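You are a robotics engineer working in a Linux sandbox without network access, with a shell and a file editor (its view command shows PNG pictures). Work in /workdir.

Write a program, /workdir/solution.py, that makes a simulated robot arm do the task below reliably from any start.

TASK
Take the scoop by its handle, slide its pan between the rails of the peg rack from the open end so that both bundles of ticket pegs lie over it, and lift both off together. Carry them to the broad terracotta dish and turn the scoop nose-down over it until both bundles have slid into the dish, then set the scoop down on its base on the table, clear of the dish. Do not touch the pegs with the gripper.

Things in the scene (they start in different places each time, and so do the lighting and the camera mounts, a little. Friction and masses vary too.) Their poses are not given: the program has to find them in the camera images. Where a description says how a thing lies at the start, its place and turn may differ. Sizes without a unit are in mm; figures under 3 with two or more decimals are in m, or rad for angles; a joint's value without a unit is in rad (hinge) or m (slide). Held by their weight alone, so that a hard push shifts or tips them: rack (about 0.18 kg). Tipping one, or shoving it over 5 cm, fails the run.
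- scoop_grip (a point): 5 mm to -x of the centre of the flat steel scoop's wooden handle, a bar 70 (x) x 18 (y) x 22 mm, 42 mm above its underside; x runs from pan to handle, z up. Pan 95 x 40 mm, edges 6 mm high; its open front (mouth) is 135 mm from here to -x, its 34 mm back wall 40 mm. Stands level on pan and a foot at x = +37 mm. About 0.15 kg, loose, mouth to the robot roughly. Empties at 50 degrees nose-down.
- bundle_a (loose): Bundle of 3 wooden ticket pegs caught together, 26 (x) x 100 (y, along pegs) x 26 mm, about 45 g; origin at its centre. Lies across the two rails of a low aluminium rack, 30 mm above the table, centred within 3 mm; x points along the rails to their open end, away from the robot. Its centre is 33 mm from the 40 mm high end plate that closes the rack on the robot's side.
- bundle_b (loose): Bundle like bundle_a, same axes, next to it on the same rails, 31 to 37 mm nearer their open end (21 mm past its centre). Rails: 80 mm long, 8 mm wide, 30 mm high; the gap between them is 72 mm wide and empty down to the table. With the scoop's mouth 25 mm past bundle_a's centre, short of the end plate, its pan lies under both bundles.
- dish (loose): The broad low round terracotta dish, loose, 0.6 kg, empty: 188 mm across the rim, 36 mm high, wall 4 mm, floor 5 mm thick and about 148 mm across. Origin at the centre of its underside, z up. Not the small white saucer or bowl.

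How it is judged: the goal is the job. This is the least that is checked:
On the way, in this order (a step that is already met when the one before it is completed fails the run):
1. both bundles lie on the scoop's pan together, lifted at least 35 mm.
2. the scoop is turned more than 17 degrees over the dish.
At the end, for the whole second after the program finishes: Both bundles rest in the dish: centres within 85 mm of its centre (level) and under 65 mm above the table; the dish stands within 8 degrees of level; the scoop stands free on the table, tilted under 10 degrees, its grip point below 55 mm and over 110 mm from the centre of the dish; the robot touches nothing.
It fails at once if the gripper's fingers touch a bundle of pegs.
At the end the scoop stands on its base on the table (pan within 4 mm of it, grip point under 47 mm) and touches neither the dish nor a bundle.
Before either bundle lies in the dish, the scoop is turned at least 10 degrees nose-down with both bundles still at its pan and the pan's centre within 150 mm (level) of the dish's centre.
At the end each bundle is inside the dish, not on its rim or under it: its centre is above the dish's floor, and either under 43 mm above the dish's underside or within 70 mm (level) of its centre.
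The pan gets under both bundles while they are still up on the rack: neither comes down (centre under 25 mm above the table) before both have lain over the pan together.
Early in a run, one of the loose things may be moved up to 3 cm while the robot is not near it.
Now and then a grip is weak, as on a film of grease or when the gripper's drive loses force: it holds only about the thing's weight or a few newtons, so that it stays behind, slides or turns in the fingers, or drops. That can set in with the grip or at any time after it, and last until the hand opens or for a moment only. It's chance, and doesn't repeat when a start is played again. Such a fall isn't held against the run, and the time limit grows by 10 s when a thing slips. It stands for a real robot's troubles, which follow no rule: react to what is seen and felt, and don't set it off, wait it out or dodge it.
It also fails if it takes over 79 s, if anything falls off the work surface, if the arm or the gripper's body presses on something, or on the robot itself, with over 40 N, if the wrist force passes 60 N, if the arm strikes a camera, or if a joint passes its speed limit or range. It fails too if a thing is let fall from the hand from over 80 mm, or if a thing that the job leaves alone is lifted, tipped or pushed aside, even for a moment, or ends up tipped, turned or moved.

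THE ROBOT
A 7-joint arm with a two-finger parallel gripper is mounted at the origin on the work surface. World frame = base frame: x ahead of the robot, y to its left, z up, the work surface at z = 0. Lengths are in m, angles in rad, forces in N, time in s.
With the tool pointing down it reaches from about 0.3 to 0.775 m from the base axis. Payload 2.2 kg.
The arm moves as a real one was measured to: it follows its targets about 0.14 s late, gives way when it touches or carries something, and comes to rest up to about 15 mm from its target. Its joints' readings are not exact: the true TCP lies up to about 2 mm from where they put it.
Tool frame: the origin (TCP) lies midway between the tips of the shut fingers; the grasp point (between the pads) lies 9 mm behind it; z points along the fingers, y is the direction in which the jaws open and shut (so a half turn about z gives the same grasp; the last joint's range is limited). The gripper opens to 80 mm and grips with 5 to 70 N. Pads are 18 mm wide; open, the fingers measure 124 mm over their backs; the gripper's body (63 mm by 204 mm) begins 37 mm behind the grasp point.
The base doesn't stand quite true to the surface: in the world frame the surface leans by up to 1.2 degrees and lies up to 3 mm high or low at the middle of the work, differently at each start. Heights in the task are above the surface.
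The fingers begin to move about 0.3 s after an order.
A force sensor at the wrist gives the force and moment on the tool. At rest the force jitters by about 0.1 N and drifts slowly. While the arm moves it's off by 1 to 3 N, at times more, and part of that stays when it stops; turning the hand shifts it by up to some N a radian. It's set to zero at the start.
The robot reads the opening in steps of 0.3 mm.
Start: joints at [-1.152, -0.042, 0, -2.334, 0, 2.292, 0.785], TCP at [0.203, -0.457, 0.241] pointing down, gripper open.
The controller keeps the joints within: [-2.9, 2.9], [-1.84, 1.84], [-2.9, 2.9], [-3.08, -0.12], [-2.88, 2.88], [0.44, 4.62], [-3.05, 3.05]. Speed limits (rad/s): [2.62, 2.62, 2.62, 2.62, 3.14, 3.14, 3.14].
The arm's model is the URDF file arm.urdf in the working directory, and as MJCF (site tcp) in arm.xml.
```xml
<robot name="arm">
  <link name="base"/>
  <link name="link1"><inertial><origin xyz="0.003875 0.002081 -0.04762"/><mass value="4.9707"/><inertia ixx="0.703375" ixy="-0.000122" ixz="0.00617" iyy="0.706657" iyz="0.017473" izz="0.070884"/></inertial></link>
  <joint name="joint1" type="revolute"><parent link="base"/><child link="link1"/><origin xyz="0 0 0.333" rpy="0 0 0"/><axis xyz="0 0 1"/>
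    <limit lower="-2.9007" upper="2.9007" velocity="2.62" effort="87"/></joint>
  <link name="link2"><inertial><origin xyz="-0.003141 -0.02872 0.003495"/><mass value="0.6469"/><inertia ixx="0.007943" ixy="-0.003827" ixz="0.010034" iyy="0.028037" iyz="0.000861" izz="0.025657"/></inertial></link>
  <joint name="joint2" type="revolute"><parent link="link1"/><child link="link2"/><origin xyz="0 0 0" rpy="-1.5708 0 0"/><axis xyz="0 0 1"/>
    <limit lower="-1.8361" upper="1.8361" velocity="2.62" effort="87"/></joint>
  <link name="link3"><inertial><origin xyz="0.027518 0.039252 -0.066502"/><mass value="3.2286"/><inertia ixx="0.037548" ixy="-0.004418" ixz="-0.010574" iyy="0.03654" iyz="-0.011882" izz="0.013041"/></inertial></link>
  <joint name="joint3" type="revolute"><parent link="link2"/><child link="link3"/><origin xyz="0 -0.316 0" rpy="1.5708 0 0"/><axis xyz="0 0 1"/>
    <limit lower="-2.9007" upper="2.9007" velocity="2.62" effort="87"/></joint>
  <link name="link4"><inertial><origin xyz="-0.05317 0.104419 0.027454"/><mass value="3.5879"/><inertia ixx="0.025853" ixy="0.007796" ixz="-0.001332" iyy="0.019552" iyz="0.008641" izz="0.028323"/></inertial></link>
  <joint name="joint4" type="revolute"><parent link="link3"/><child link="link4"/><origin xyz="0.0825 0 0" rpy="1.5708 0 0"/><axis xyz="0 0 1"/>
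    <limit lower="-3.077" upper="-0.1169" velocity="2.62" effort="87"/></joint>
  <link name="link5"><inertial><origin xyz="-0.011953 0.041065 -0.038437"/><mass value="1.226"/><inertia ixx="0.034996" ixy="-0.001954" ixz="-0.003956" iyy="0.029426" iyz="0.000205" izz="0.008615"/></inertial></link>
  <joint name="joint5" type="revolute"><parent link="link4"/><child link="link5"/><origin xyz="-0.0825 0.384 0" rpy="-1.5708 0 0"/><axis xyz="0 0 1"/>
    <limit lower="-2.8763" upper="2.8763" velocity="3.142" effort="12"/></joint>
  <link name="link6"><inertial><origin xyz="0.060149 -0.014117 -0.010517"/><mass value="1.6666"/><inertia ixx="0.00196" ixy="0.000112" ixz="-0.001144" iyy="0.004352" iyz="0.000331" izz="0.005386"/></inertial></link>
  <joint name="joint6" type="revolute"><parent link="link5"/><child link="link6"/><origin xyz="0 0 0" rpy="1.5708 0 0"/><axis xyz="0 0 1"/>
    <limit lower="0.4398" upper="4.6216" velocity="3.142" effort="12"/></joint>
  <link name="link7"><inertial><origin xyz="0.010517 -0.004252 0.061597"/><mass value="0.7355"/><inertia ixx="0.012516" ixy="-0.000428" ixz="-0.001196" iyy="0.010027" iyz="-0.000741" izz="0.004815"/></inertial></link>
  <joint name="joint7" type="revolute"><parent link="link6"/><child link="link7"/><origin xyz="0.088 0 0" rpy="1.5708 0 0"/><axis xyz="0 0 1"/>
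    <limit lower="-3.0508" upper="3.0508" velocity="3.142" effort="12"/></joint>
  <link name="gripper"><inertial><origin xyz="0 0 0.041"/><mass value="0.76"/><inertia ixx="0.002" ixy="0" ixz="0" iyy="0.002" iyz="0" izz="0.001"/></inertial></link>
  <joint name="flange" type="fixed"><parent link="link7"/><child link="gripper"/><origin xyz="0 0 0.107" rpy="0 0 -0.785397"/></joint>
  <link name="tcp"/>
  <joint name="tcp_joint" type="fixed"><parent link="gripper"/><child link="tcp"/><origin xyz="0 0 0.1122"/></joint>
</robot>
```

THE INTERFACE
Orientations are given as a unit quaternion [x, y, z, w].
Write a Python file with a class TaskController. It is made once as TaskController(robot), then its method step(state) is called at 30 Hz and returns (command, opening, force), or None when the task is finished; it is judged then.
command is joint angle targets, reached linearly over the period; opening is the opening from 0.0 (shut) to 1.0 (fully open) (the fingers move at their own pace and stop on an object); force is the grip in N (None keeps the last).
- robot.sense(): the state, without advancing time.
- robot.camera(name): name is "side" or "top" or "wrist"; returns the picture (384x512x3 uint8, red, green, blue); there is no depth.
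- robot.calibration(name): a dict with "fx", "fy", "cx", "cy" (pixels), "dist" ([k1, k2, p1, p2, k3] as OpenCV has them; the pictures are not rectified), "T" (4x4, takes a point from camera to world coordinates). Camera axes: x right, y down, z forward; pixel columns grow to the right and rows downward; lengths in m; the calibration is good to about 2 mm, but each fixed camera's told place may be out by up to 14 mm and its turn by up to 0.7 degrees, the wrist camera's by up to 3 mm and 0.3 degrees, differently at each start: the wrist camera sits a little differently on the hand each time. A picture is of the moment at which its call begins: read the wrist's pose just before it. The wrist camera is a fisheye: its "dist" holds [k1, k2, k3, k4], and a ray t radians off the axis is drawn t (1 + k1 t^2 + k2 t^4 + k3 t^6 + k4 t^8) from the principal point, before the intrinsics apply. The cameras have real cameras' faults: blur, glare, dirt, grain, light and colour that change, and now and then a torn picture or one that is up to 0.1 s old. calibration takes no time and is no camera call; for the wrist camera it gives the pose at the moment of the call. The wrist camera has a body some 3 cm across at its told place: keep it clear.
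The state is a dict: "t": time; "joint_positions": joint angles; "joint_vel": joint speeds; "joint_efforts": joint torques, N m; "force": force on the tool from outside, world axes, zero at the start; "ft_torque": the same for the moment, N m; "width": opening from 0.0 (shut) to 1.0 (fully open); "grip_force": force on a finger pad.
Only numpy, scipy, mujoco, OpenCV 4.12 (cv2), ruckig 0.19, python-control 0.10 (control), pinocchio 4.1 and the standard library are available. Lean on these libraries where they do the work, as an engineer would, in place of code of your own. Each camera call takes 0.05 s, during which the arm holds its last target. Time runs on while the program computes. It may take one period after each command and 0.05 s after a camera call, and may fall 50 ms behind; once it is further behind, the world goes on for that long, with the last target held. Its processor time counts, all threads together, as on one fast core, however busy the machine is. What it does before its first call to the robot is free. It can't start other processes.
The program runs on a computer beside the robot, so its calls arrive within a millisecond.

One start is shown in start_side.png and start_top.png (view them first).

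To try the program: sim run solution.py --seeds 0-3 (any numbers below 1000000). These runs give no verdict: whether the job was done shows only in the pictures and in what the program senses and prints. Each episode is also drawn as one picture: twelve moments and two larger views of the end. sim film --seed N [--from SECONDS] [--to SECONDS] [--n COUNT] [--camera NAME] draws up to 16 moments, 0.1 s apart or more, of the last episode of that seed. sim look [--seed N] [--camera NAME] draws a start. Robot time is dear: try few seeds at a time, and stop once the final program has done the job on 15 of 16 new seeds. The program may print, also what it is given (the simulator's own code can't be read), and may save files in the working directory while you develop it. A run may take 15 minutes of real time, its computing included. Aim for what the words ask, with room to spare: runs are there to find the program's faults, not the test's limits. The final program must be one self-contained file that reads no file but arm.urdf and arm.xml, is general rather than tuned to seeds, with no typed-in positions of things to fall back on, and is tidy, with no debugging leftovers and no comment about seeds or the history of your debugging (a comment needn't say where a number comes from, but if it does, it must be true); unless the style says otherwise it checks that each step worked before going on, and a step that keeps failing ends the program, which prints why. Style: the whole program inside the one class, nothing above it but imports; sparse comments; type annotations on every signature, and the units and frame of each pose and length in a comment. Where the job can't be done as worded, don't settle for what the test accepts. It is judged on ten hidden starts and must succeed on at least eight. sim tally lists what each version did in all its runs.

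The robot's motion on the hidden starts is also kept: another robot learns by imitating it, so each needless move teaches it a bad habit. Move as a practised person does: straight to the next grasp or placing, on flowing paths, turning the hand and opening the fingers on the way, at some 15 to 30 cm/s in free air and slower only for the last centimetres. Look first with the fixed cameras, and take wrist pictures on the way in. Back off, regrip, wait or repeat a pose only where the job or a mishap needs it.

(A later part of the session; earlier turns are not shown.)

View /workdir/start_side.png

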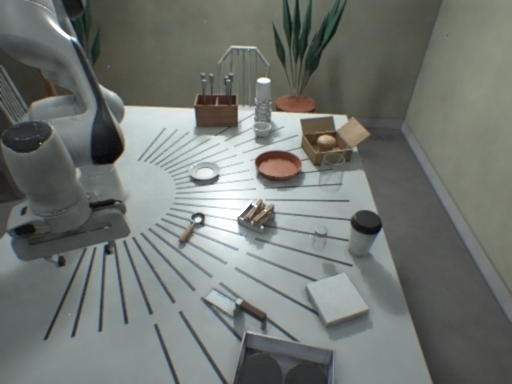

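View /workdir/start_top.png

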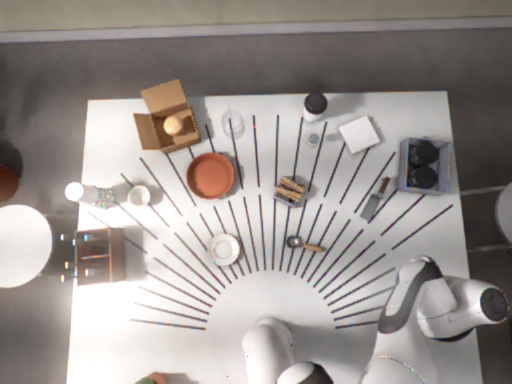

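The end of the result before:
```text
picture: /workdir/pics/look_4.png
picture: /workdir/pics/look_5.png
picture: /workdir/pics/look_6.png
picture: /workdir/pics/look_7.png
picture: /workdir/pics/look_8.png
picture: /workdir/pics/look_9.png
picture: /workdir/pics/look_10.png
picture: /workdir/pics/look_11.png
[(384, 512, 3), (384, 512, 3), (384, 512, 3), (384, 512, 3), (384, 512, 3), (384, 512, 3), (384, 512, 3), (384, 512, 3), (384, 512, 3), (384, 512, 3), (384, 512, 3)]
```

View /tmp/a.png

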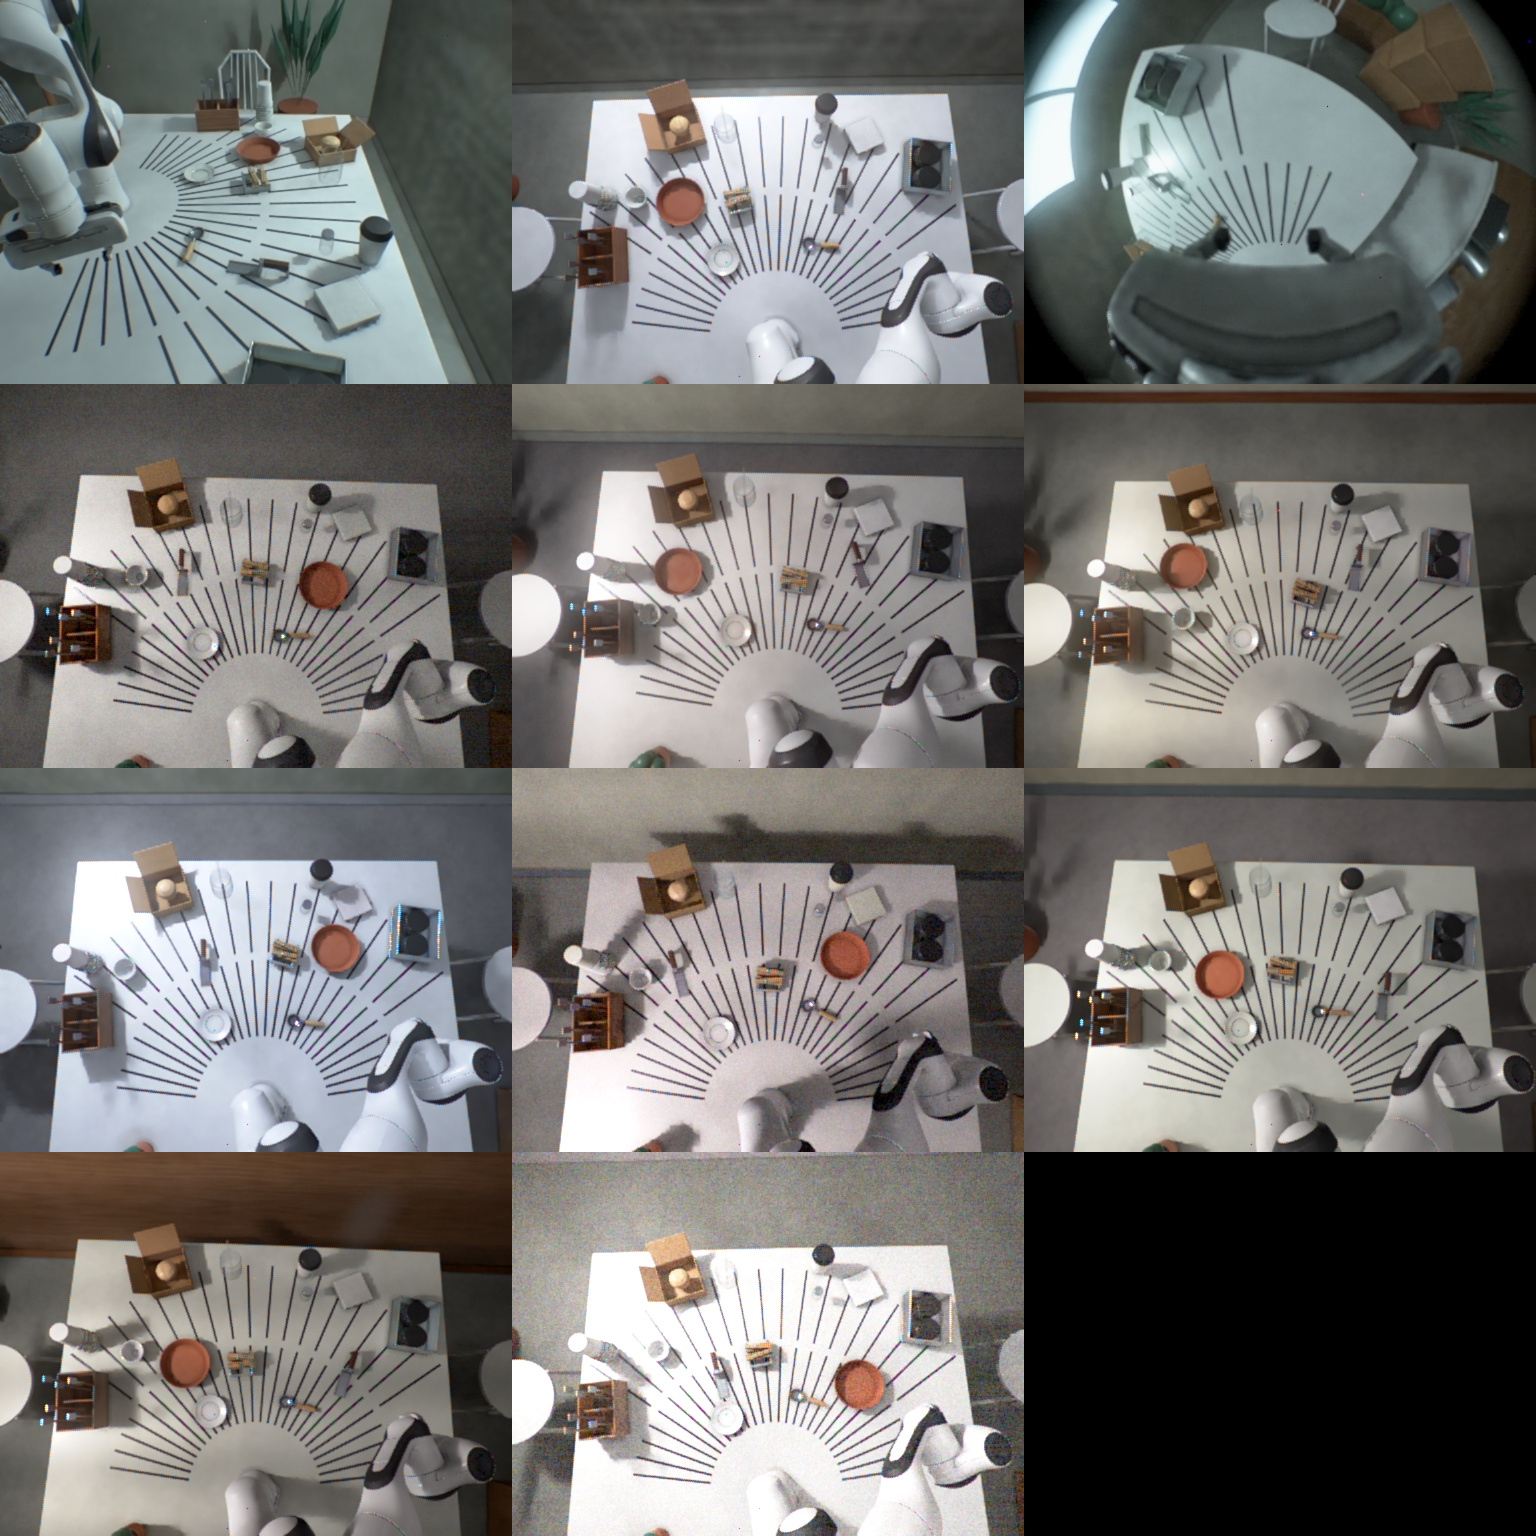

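```bash
mkdir -p /workdir/data; cd /workdir; cat > probe0.py <<'E'
import numpy as np, pickle, time, os
class TaskController:
    def __init__(s, robot):
        s.r=robot
    def step(s, st):
        d={'st':st}
        for n in ['top','side','wrist']:
            d[n+'_c']=s.r.calibration(n); d[n]=[s.r.camera(n) for _ in range(3)]
        k=len([f for f in os.listdir('/workdir/data') if f.startswith('s0_')])
        pickle.dump(d,open(f'/workdir/data/s0_{time.time_ns()}.pkl','wb'))
        np.set_printoptions(precision=4,suppress=True)
        print(st); 
        for n in ['top','side','wrist']: print(n,d[n+'_c'])
        print(s.r.sense()['t'])
        return None
E
time sim run probe0.py --seeds 0-1; ls data pics
```

```text
seed 0: ran (1.75 s)
  peaks (forces smoothed over 0.04 s; joint_speed as a share of its limit): {'wrist_N': 0.07, 'joint_speed': 0.0}
  printed:
    {'t': 0.0, 'joint_positions': array([-1.1521, -0.0407,  0.0001, -2.3339, -0.    ,  2.2923,  0.7854]), 'joint_vel': array([-0.001 ,  0.    , -0.0009,  0.0002,  0.    ,  0.0014,  0.0005]), 'joint_efforts': array([ -0.1522, -26.538 ,  -0.1482,  20.9793,   0.479 ,   2.3416,
            -0.0389]), 'force': array([0., 0., 0.]), 'ft_torque': array([-0.0036, -0.0024, -0.0055]), 'grip_force': 0.0, 'width': 1.0009937888198757}
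    top {'fx': 314.25600000000003, 'fy': 313.77600000000007, 'cx': 257.38800000000003, 'cy': 194.5, 'dist': array([-0.0536,  0.0599,  0.0004,  0.0013, -0.0205]), 'T': array([[-0.013 , -0.9837,  0.1796,  0.3148],
           [-0.9999,  0.0146,  0.0075, -0.0034],
           [-0.01  , -0.1795, -0.9837,  1.1857],
           [ 0.    ,  0.    ,  0.    ,  1.    ]])}
    side {'fx': 342.1653333333333, 'fy': 342.1653333333333, 'cx': 255.5, 'cy': 191.5, 'dist': array([-0.05,  0.06,  0.  ,  0.  ,  0.  ]), 'T': array([[ 0.9971,  0.0471, -0.0602,  0.5825],
           [ 0.0764, -0.5906,  0.8034, -0.9051],
           [ 0.0023, -0.8056, -0.5924,  0.7323],
           [ 0.    ,  0.    ,  0.    ,  1.    ]])}
    wrist {'fx': 122.0, 'fy': 121.75999999999999, 'cx': 256.3, 'cy': 189.62, 'dist': array([ 0.1013, -0.0175,  0.    ,  0.    ]), 'T': array([[-0.9135, -0.375 , -0.1575,  0.2271],
           [-0.4068,  0.8428,  0.3525, -0.5385],
           [ 0.0006,  0.3861, -0.9225,  0.3337],
           [ 0.    ,  0.    ,  0.    ,  1.    ]])}
    0.45
seed 1: ran (1.75 s)
  peaks (forces smoothed over 0.04 s; joint_speed as a share of its limit): {'wrist_N': 0.04, 'joint_speed': 0.0}
  printed:
    {'t': 0.0, 'joint_positions': array([-1.1521, -0.0407,  0.0001, -2.3339,  0.    ,  2.2923,  0.7854]), 'joint_vel': array([-0.0009,  0.0002,  0.001 ,  0.0008,  0.0004,  0.0006,  0.0005]), 'joint_efforts': array([  0.3917, -26.6022,   0.4256,  20.9742,   0.5035,   2.3481,
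            -0.04  ]), 'force': array([0., 0., 0.]), 'ft_torque': array([ 0.0054, -0.0123,  0.0037]), 'grip_force': 0.0, 'width': 1.0009937888198757}
    top {'fx': 314.25600000000003, 'fy': 313.77600000000007, 'cx': 257.38800000000003, 'cy': 194.5, 'dist': array([-0.0536,  0.0599,  0.0004,  0.0013, -0.0205]), 'T': array([[-0.0197, -0.9848,  0.1726,  0.3068],
           [-0.9998,  0.0209,  0.0048,  0.0247],
           [-0.0083, -0.1724, -0.985 ,  1.2012],
           [ 0.    ,  0.    ,  0.    ,  1.    ]])}
    side {'fx': 342.1653333333333, 'fy': 342.1653333333333, 'cx': 255.5, 'cy': 191.5, 'dist': array([-0.05,  0.06,  0.  ,  0.  ,  0.  ]), 'T': array([[ 0.9978, -0.0015, -0.0668,  0.5946],
           [ 0.0517, -0.6164,  0.7857, -0.8826],
           [-0.0423, -0.7874, -0.615 ,  0.7548],
           [ 0.    ,  0.    ,  0.    ,  1.    ]])}
    wrist {'fx': 122.0, 'fy': 121.75999999999999, 'cx': 256.3, 'cy': 189.62, 'dist': array([ 0.1013, -0.0175,  0.    ,  0.    ]), 'T': array([[-0.9135, -0.375 , -0.1575,  0.2271],
           [-0.4068,  0.8428,  0.3525, -0.5385],
           [ 0.0006,  0.3861, -0.9225,  0.3337],
           [ 0.    ,  0.    ,  0.    ,  1.    ]])}
    0.45
2 run
data:
s0_1799222260861928858.pkl
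s0_1799222261579937474.pkl

pics:
look_1.png
look_10.png
look_11.png
look_2.png
look_3.png
look_4.png
look_5.png
look_6.png
look_7.png
look_8.png
look_9.png

real	0m5.610s
user	0m0.036s
sys	0m0.004s
```

```bash
cd /workdir; cat > lib.py <<'E'
import numpy as np, cv2, pickle, glob, mujoco
from scipy.spatial.transform import Rotation as Rot
np.set_printoptions(precision=4,suppress=True,linewidth=160)
m=mujoco.MjModel.from_xml_path('/workdir/arm.xml'); dd=mujoco.MjData(m)
def fk(q):
    dd.qpos[:]=q; mujoco.mj_kinematics(m,dd); T=np.eye(4); T[:3,:3]=dd.site_xmat[0].reshape(3,3); T[:3,3]=dd.site_xpos[0]; return T
def proj(c,P):
    T=c['T']; p=(P-T[:3,3])@T[:3,:3]; k=c['dist']
    if len(k)==4:
        r=np.hypot(p[...,0],p[...,1])+1e-12; t=np.arctan2(r,p[...,2]); s=t*(1+k[0]*t**2+k[1]*t**4)/r
        x=p[...,0]*s;y=p[...,1]*s
    else:
        a=p[...,0]/p[...,2];b=p[...,1]/p[...,2];r2=a*a+b*b;s=1+k[0]*r2+k[1]*r2**2+k[4]*r2**3
        x=a*s+2*k[2]*a*b+k[3]*(r2+2*a*a);y=b*s+k[2]*(r2+2*b*b)+2*k[3]*a*b
    return np.stack([c['fx']*x+c['cx'],c['fy']*y+c['cy']],-1)
def ortho(im,c,z,x0=0.2,x1=0.95,y0=-0.6,y1=0.6,res=0.001):
    X,Y=np.meshgrid(np.arange(x1,x0,-res),np.arange(y1,y0,-res),indexing='ij')
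    uv=proj(c,np.stack([X,Y,0*X+z],-1)).astype('f4')
    return cv2.remap(im,uv[...,0],uv[...,1],cv2.INTER_CUBIC)
E
python -c "
from lib import *
o=[]
for f in sorted(glob.glob('data/s0_*')):
    d=pickle.load(open(f,'rb'))
    T=fk(d['st']['joint_positions']); print(T); print(np.linalg.inv(T)@d['wrist_c']['T'])
    o.append(np.hstack([ortho(np.mean(d[n],0).astype('u1'),d[n+'_c'],0.03,res=0.0013) for n in ['top','side']]))
cv2.imwrite('/tmp/a.png',np.vstack(o)[...,::-1])
"
```

View /tmp/a.png

```text
[[ 0.4067 -0.9136 -0.0004  0.2033]
 [-0.9136 -0.4067  0.0009 -0.4568]
 [-0.0009 -0.     -1.      0.2408]
 [ 0.      0.      0.      1.    ]]
[[ 0.0001 -0.9228 -0.3852  0.0842]
 [ 1.     -0.0001  0.0006  0.0115]
 [-0.0006 -0.3852  0.9228 -0.093 ]
 [ 0.      0.      0.      1.    ]]
[[ 0.4067 -0.9136 -0.0004  0.2033]
 [-0.9136 -0.4067  0.0009 -0.4568]
 [-0.0009 -0.     -1.      0.2408]
 [ 0.      0.      0.      1.    ]]
[[ 0.0001 -0.9228 -0.3852  0.0842]
 [ 1.     -0.0001  0.0006  0.0115]
 [-0.0006 -0.3852  0.9228 -0.093 ]
 [ 0.      0.      0.      1.    ]]
```

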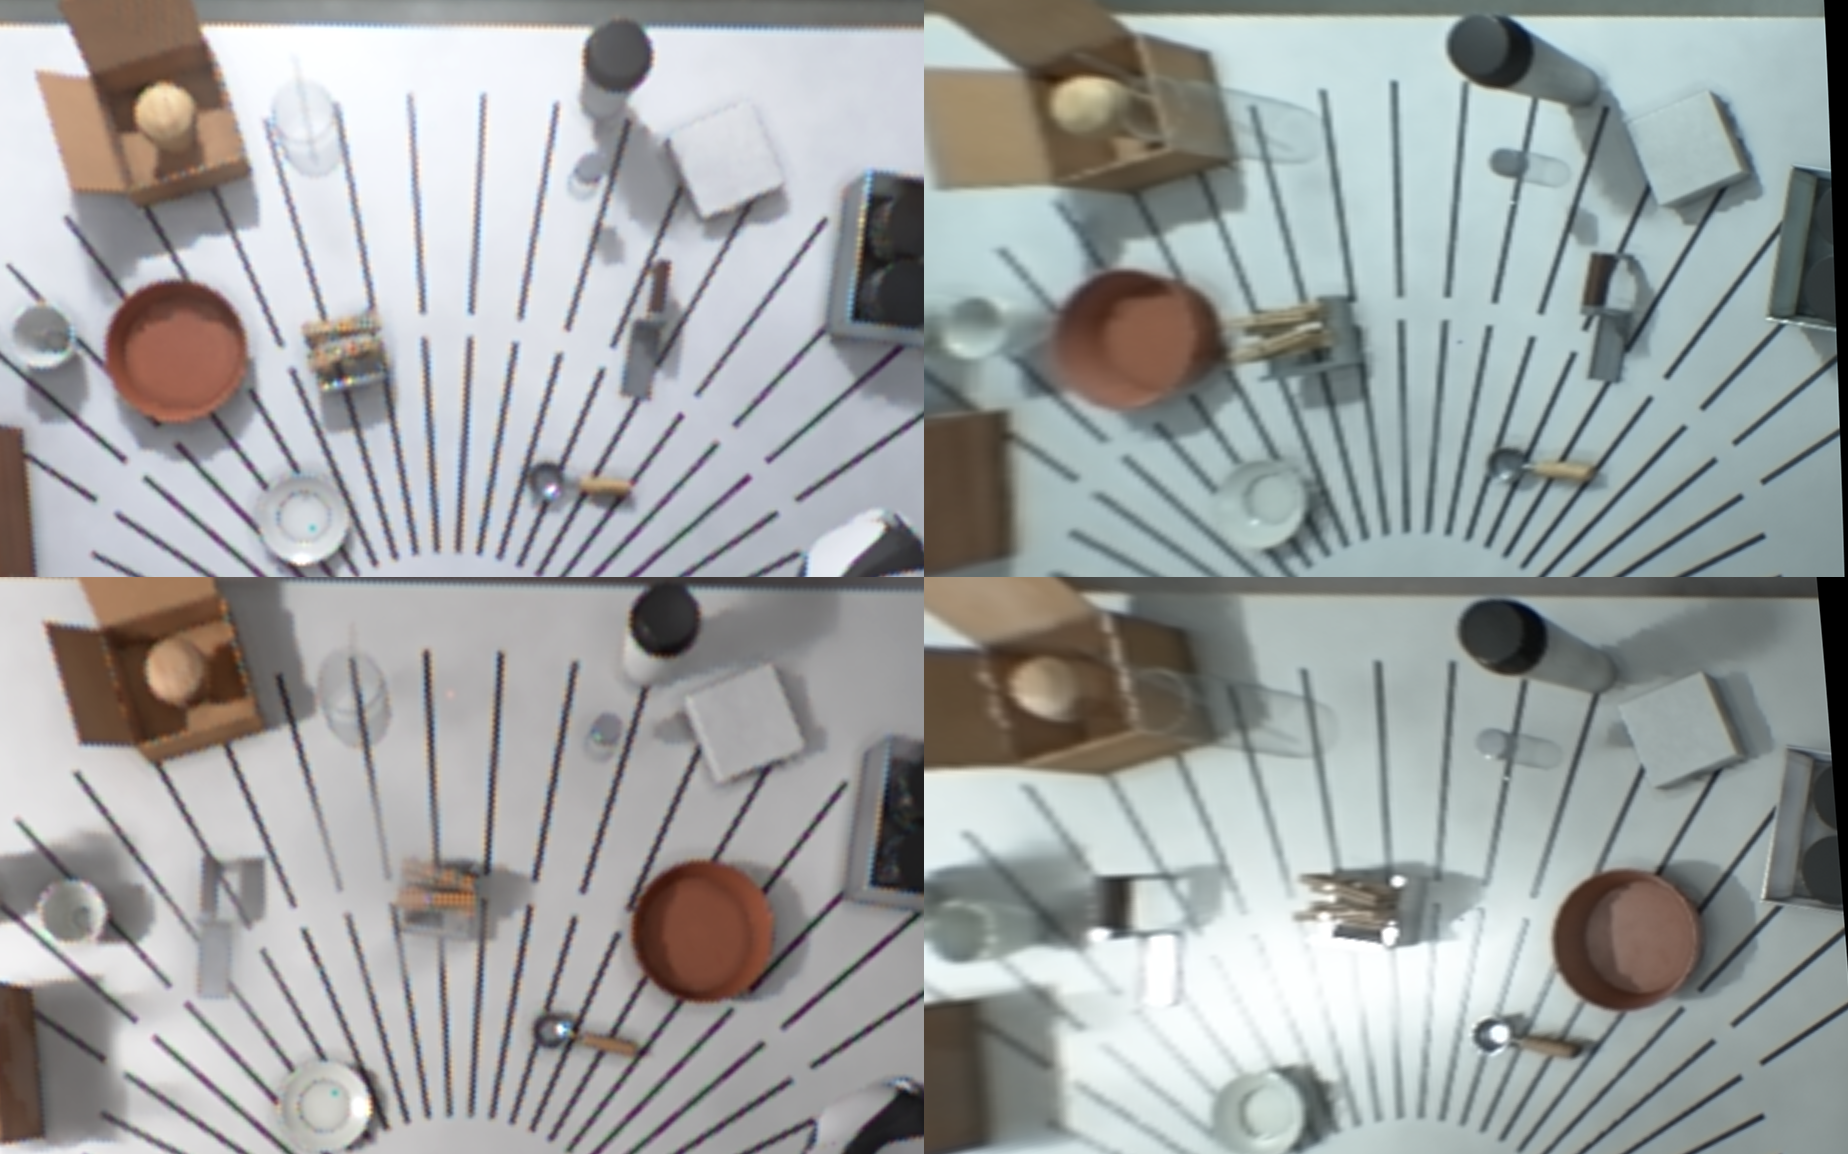

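```bash
cd /workdir; sed -i '/print/d' probe0.py; sed -i '/for n in .*: *$/{/top.,.side.,.wrist.\]: *$/!d}' probe0.py; cat probe0.py | tail -8; sim run probe0.py --seeds 2-19 | grep -c ran; python -c "
from lib import *
F=sorted(glob.glob('data/s0_*'))
for n in ['top','side']:
  o=[]
  for f in F:
    d=pickle.load(open(f,'rb'))
    o.append(ortho(d[n][0],d[n+'_c'],0.03,x0=0.28,x1=0.88,y0=-0.55,y1=0.55,res=0.0023))
  cv2.imwrite(f'/tmp/{n}.png',np.vstack([np.hstack(o[i*4:i*4+4]) for i in range(5)])[...,::-1])
"
```

View /tmp/top.png

View /tmp/side.png

```text
        s.r=robot
    def step(s, st):
        d={'st':st}
        for n in ['top','side','wrist']:
            d[n+'_c']=s.r.calibration(n); d[n]=[s.r.camera(n) for _ in range(3)]
        k=len([f for f in os.listdir('/workdir/data') if f.startswith('s0_')])
        pickle.dump(d,open(f'/workdir/data/s0_{time.time_ns()}.pkl','wb'))
        return None
18
```

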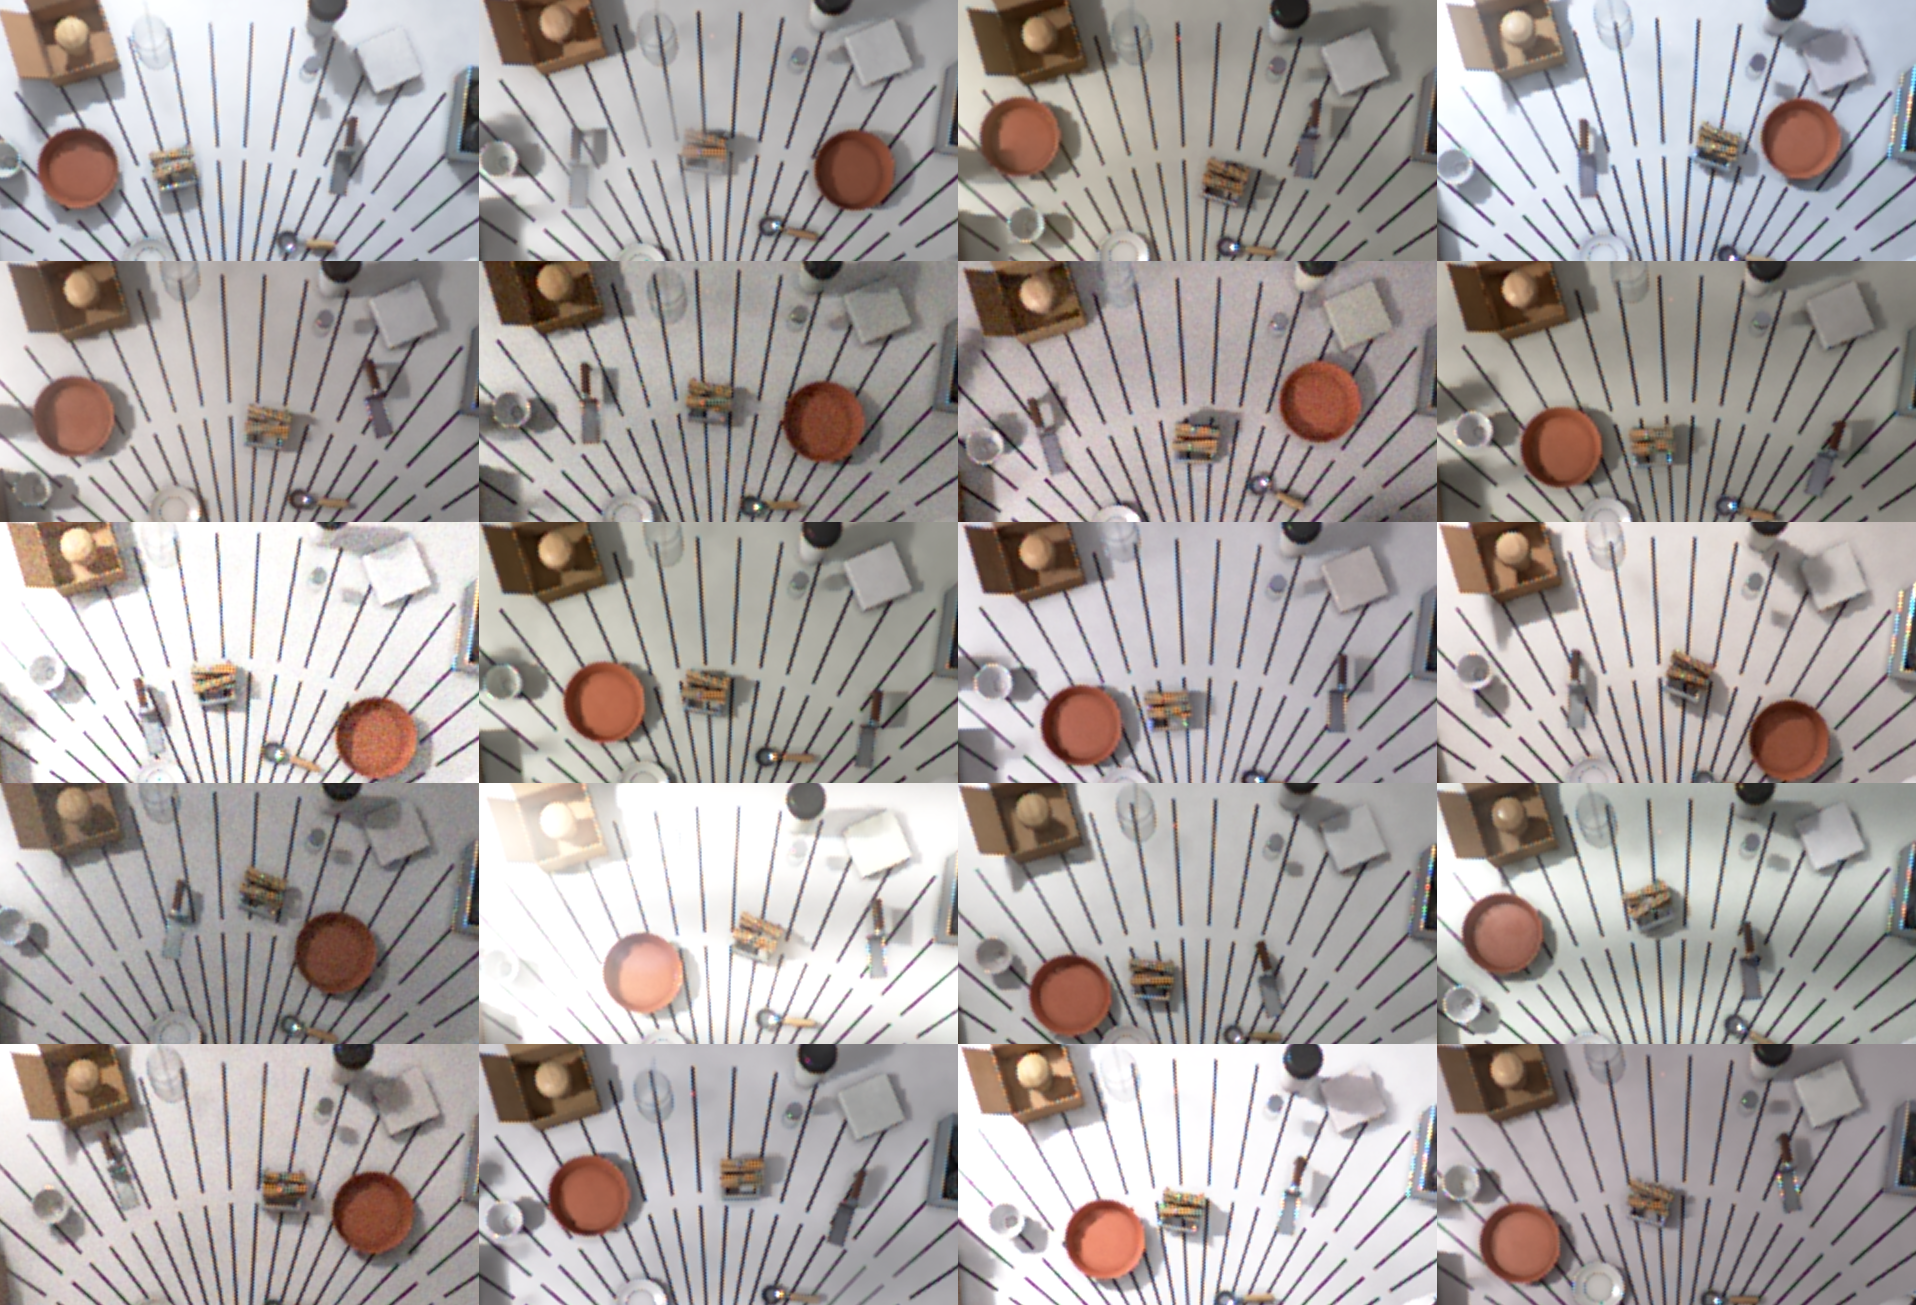

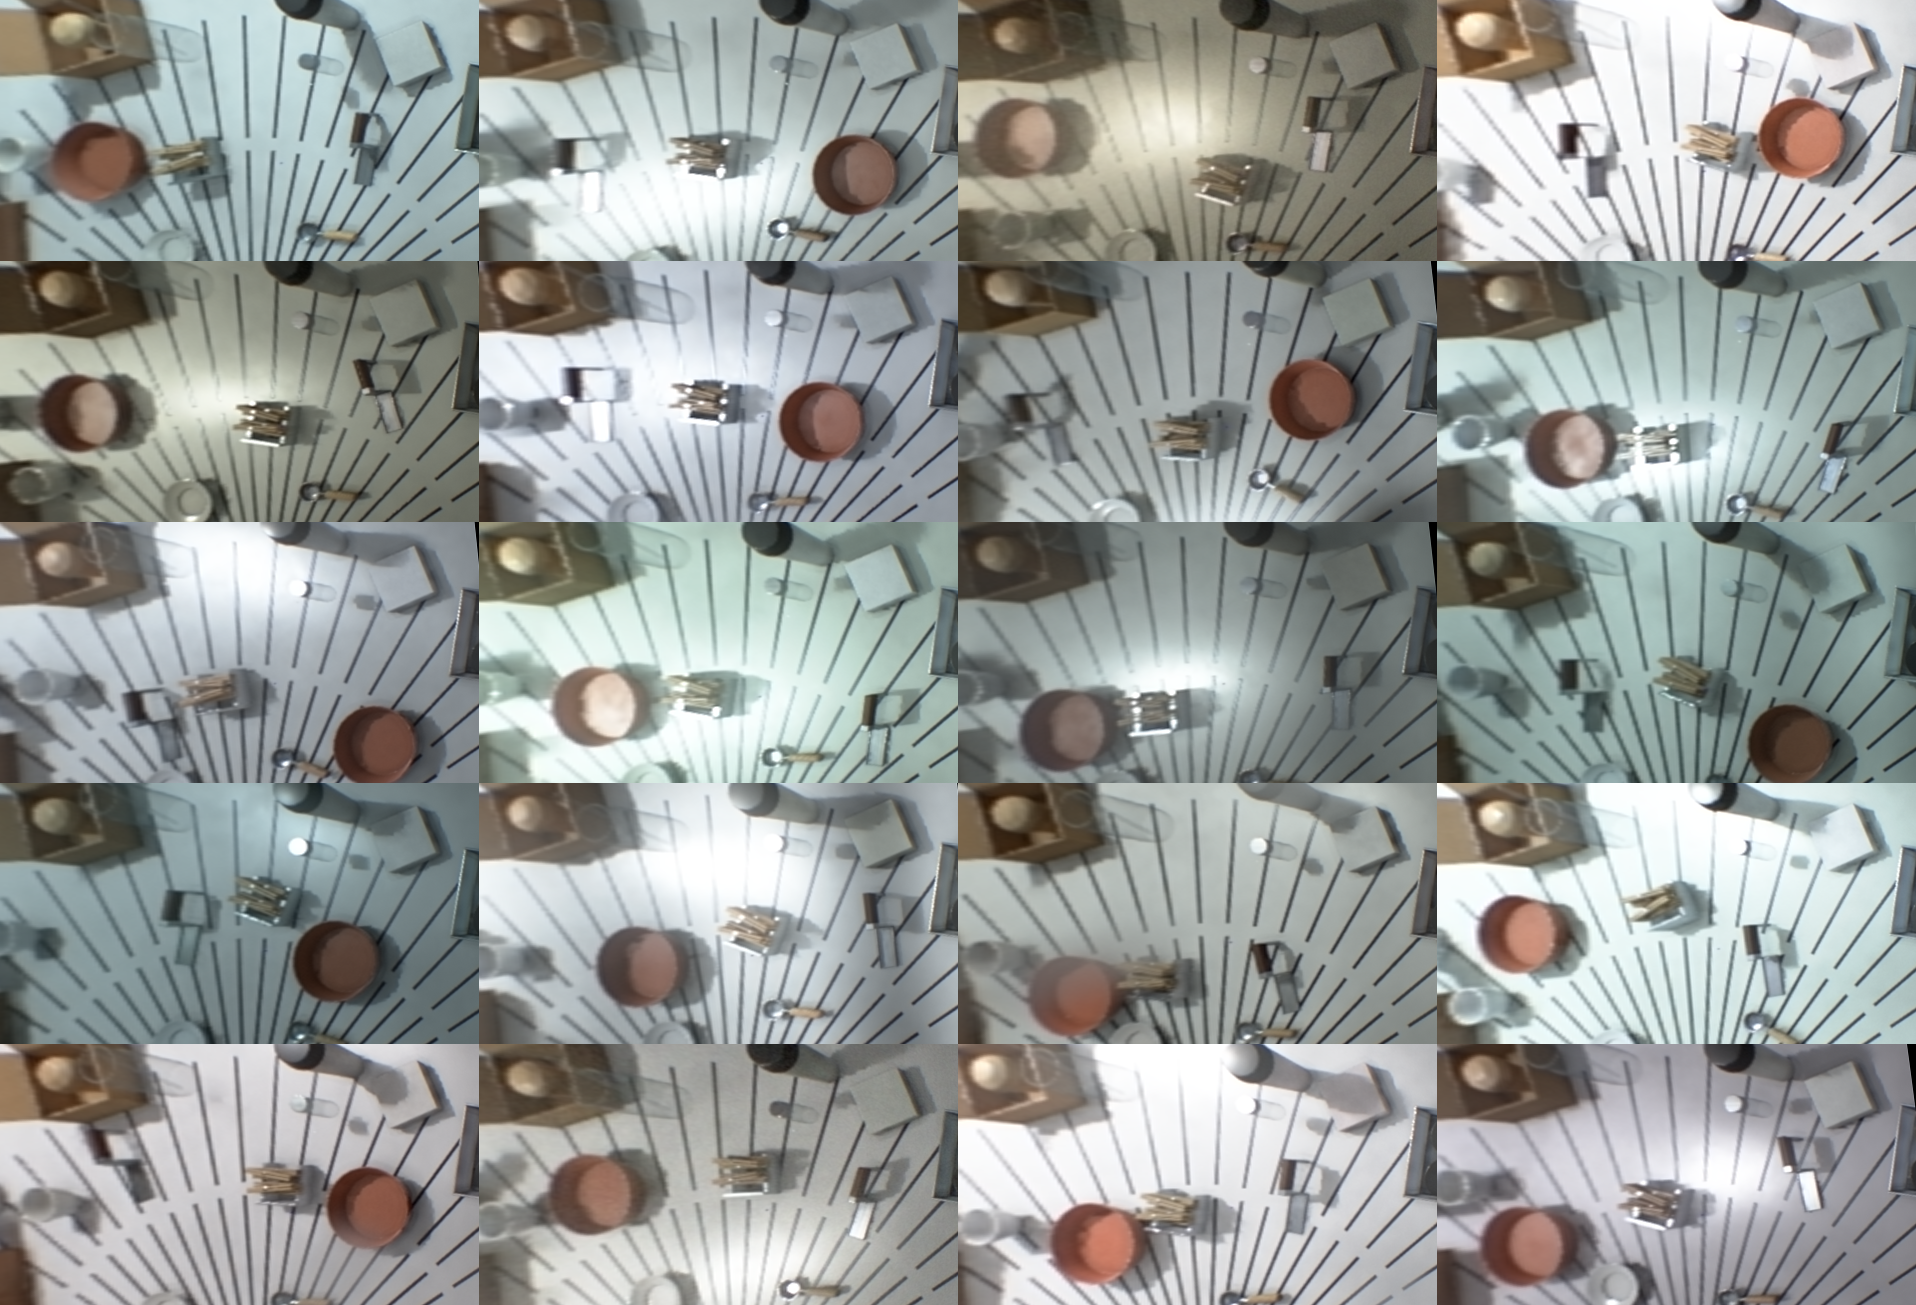

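```bash
cd /workdir; cat > coarse.py <<'E'
from lib import *
import time
RES=0.004
XS=np.arange(0.2,0.9,RES); YS=np.arange(-0.66,0.66,RES)
GX,GY=np.meshgrid(XS,YS,indexing='ij')
def plan(im,c,z):
    uv=proj(c,np.stack([GX,GY,0*GX+z],-1)).astype('f4')
    L=np.log(cv2.remap(im.astype('f4'),uv[...,0],uv[...,1],cv2.INTER_LINEAR,borderMode=cv2.BORDER_REPLICATE)+8)
    return L
def feats(L):
    u=np.clip(L*45,0,255).astype('u1')
    bg=cv2.medianBlur(u,41).astype('f4')/45
    D=L-bg
    return D
def patch(n,yaw):
    a=(np.arange(2*n+1)-n)*RES; X,Y=np.meshgrid(a,a,indexing='ij'); c,s=np.cos(yaw),np.sin(yaw)
    return c*X+s*Y,-s*X+c*Y
def box(x,y,x0,x1,w): 
    f=lambda d:np.clip(d/RES+.5,0,1)
    return (f(x-x0)*f(x1-x)*f(w-abs(y))).astype('f4')
def mean(F,K): return cv2.filter2D(F,-1,(K/K.sum()).astype('f4'))
R=np.hypot(GX,GY); ok=(R>0.36)&(R<0.78)&(GX>0.28)
def peak(S,msk):
    S=np.where(msk,S,-9); i=np.unravel_index(S.argmax(),S.shape); p=np.array([GX[i[-2:]],GY[i[-2:]]])
    S2=np.where(np.hypot(GX-p[0],GY-p[1])>0.09,S,-9).max()
    return p,i,S[i],S2
YAWS=np.radians(np.arange(-36,37,6))
def detect(d):
    top=np.mean(d['top'][:2],0); side=np.mean(d['side'][:1],0)
    L=plan(top,d['top_c'],0.036)
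    W=L-np.median(L[ok],0)
    red=np.clip(W[...,0]-W[...,1]-0.5*(W[...,1]-W[...,2]),0,0.25)/.25
    x,y=patch(30,0); r=np.hypot(x,y)
    dish,_,s,s2=peak(mean(red,r<.092)-mean(red,(r>.098)&(r<.116)),ok); out=[s,s2]
    free=ok&(np.hypot(GX-dish[0],GY-dish[1])>0.13)
    L=plan(top,d['top_c'],0.05); D=feats(L); W=L-np.median(L[ok],0)
    tan=np.clip(cv2.GaussianBlur(W[...,0]-W[...,2],(0,0),1),0,0.4)/.4
    tan[np.hypot(GX-dish[0],GY-dish[1])<0.1]=0
    S=[]
    for a in YAWS:
        x,y=patch(24,a); i=box(x,y,-.03,.03,.05); o=box(x,y,-.055,.055,.075)-box(x,y,-.035,.035,.055)
        S.append(cv2.filter2D(tan,-1,i/i.sum()-1.5*o/o.sum()))
    rack,i,s,s2=peak(np.array(S),free); ry=YAWS[i[0]]; out+=[s,s2]
    free&=np.hypot(GX-rack[0],GY-rack[1])>0.1
    tot=0; parts=[]
    for im,c,hz,hw in [(top,d['top_c'],0.048,.009),(side,d['side_c'],0.042,.016)]:
        Dh=feats(plan(im,c,hz)); Dp=feats(plan(im,c,0.003))
        dark=np.clip(-Dh.mean(-1),0,1); brown=np.clip(cv2.GaussianBlur(Dh[...,0]-Dh[...,1],(0,0),.8),0,.3)/.3
        F=dark*(.5+brown)
        P=cv2.morphologyEx(Dp.mean(-1),cv2.MORPH_CLOSE,np.ones((4,4)))
        S=[]
        for a in YAWS:
            x,y=patch(16,a); i=box(x,y,-.03,.04,hw); m=mean(F,i)
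            l=mean(F,box(x,y-hw-.011,-.03,.04,.007)); r=mean(F,box(x,y+hw+.011,-.03,.04,.007)); e=mean(F,box(x,y,.044,.06,hw))
            h=m-np.maximum(np.maximum(l,r),e)
            x,y=patch(38,a); i=box(x,y,-.135,-.06,.017); o=box(x,y,-.15,-.06,.036)-box(x,y,-.138,-.06,.023)
            p=np.abs(cv2.filter2D(P,-1,i/i.sum()-o/o.sum()))
            S.append(h+np.minimum(p,.4))
        parts.append(np.array(S))
    k=cv2.getStructuringElement(cv2.MORPH_ELLIPSE,(15,15))
    dil=lambda A:np.array([cv2.dilate(s,k) for s in A])
    S=parts[0]+dil(parts[1])
    sc,i,s,s2=peak(S,free); out+=[s,s2,parts[0][i]]
    return dish,np.r_[rack,ry],np.r_[sc,YAWS[i[0]]],np.array(out)
if __name__=='__main__':
  o=[]
  for f in sorted(glob.glob('data/s0_*')):
    d=pickle.load(open(f,'rb')); t=time.process_time(); dish,rack,sc,out=detect(d); print(dish,rack,sc,out.round(2),round(time.process_time()-t,2))
    im=ortho(d['top'][0],d['top_c'],0.045,x0=0.28,x1=0.88,y0=-0.55,y1=0.55,res=0.0023)
    px=lambda p:(int((0.55-p[1])/.0023),int((0.88-p[0])/.0023))
    cv2.circle(im,px(dish),41,(0,255,0))
    for p,l in((rack,.2),(sc,-.135)):
        cv2.circle(im,px(p),3,(0,255,0)); cv2.line(im,px(p),px(p[:2]+l*np.array([np.cos(p[2]),np.sin(p[2])])),(0,255,0))
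    o.append(im)
  cv2.imwrite(f'/tmp/top.png',np.vstack([np.hstack(o[i*4:i*4+4]) for i in range(5)])[...,::-1])
E
python coarse.py
cat > ikt.py <<'E'
from lib import *
from scipy.optimize import minimize
def pose(p,yaw,pitch):
    T=np.eye(4); T[:3,:3]=Rot.from_euler('ZY',[yaw,-pitch]).as_matrix()@np.diag([-1,1,-1.]); T[:3,3]=p; return T
for p,yaw,pi in [((.6,-.33,.04),20,12),((.45,-.37,.04),20,12),((.6,-.33,.04),20,0),((.79,0,.05),0,12),((.79,0,.16),15,12),((.45,.3,.17),33,67),((.45,.3,.17),0,67),((.4,-.33,.17),-40,67)]:
    T=pose(p,np.radians(yaw),np.radians(pi))
    def c(q):
        F=fk(q); return np.r_[F[:3,3]-T[:3,3],Rot.from_matrix(F[:3,:3]@T[:3,:3].T).as_rotvec()]
    b=m.jnt_range+[0.08,-0.08]
    q0=np.array([np.arctan2(p[1],p[0]),.5,0,-1.8,0,2.5,-2.4])
    r=minimize(lambda q:q[2]**2,q0,constraints={'type':'eq','fun':c},bounds=b,method='SLSQP'); print(p,yaw,pi,r.success,r.x)
E
python ikt.py
```

View /tmp/top.png

```text
[0.492 0.372] [0.5    0.152  0.1047] [ 0.572  -0.256  -0.2094] [0.9  0.48 0.46 0.26 1.83 0.89 0.83] 0.64
[ 0.488 -0.312] [ 0.54    0.032  -0.1047] [ 0.604  -0.252  -0.1047] [0.87 0.35 0.56 0.27 0.94 0.81 0.57] 0.61
[0.564 0.404] [ 0.468  -0.064  -0.2094] [ 0.612  -0.264  -0.2094] [0.93 0.26 0.78 0.17 1.52 0.93 0.91] 0.62
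[ 0.56  -0.288] [ 0.548  -0.092  -0.4189] [0.564 0.208 0.   ] [0.87 0.28 0.66 0.18 2.26 0.84 0.96] 0.53
[0.524 0.376] [ 0.504  -0.068  -0.2094] [ 0.616  -0.3     0.3142] [0.88 0.16 0.63 0.22 2.03 0.82 1.3 ] 0.65
[ 0.508 -0.24 ] [ 0.564   0.024  -0.2094] [0.604 0.3   0.   ] [0.83 0.33 0.69 0.26 2.04 1.06 1.39] 0.66
[ 0.556 -0.28 ] [ 0.468   0.004  -0.2094] [0.524  0.368  0.3142] [0.81 0.3  0.67 0.28 1.5  0.98 0.92] 0.67
[0.452 0.264] [0.468  0.056  0.2094] [ 0.476  -0.36   -0.3142] [0.9  0.29 0.58 0.26 1.91 0.99 1.23] 0.62
[ 0.384 -0.312] [0.516  0.06   0.1047] [0.488  0.22   0.4189] [0.86 0.22 0.67 0.23 1.29 0.88 0.52] 0.57
[0.464 0.26 ] [ 0.496   0.028  -0.1047] [ 0.452  -0.356  -0.2094] [0.93 0.27 0.76 0.39 1.83 0.98 1.23] 0.69
[0.412 0.264] [0.46  0.064 0.   ] [ 0.532  -0.328  -0.1047] [0.9  0.31 0.66 0.23 1.51 0.81 1.09] 0.67
[ 0.376 -0.26 ] [ 0.532  -0.028  -0.4189] [ 0.544   0.228  -0.1047] [0.81 0.35 0.68 0.21 1.78 0.92 0.95] 0.7
[ 0.488 -0.22 ] [ 0.636  -0.052  -0.4189] [ 0.612   0.14   -0.2094] [0.86 0.23 0.65 0.26 1.07 0.89 0.6 ] 0.66
[0.44  0.172] [ 0.532  -0.088  -0.4189] [ 0.58   -0.36    0.1047] [0.77 0.13 0.53 0.2  1.11 0.76 0.67] 0.68
[0.392 0.292] [0.44  0.104 0.   ] [ 0.476  -0.152   0.2094] [0.87 0.3  0.65 0.23 2.29 0.91 1.22] 0.69
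[0.532 0.396] [0.608  0.064  0.4189] [ 0.52   -0.164   0.1047] [0.88 0.32 0.66 0.19 1.81 0.88 1.16] 0.58
[ 0.492 -0.304] [ 0.548  -0.104   0.1047] [0.64   0.296  0.3142] [0.87 0.24 0.66 0.25 1.64 0.89 0.49] 0.53
[0.532 0.296] [ 0.58   -0.052   0.1047] [ 0.548  -0.312  -0.4189] [0.89 0.25 0.74 0.2  1.84 1.08 1.31] 0.57
[0.428 0.212] [ 0.504   0.028  -0.1047] [ 0.576  -0.228  -0.2094] [0.91 0.24 0.63 0.14 1.87 0.77 1.13] 0.57
[0.42  0.356] [ 0.524   0.06   -0.3142] [ 0.632  -0.248   0.1047] [0.89 0.19 0.72 0.18 1.86 0.87 1.2 ] 0.56
(0.6, -0.33, 0.04) 20 12 True [-1.0789  0.8853  0.5933 -1.7374 -0.5176  2.5807 -2.9708]
(0.45, -0.37, 0.04) 20 12 True [-1.5739  0.7969  0.7942 -2.1016 -0.7756  2.6565 -2.9708]
(0.6, -0.33, 0.04) 20 0 True [-0.8306  0.8428  0.3776 -1.6203 -0.4118  2.3833 -2.9708]
(0.79, 0, 0.05) 0 12 True [ 0.0003  1.0117 -0.0003 -1.2599  0.0004  2.481  -2.3564]
(0.79, 0, 0.16) 15 12 True [-0.0097  0.8294  0.     -1.2864  0.076   2.3163 -2.6737]
(0.45, 0.3, 0.17) 33 67 True [ 0.5971  0.5428  0.     -2.6291  0.0209  4.3412 -2.3555]
(0.45, 0.3, 0.17) 0 67 True [ 0.9665  0.6047 -0.     -2.4133  1.0146  4.2431 -2.4702]
(0.4, -0.33, 0.17) -40 67 True [-0.6832  0.5297 -0.     -2.6919  0.0145  4.391  -2.3549]
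```

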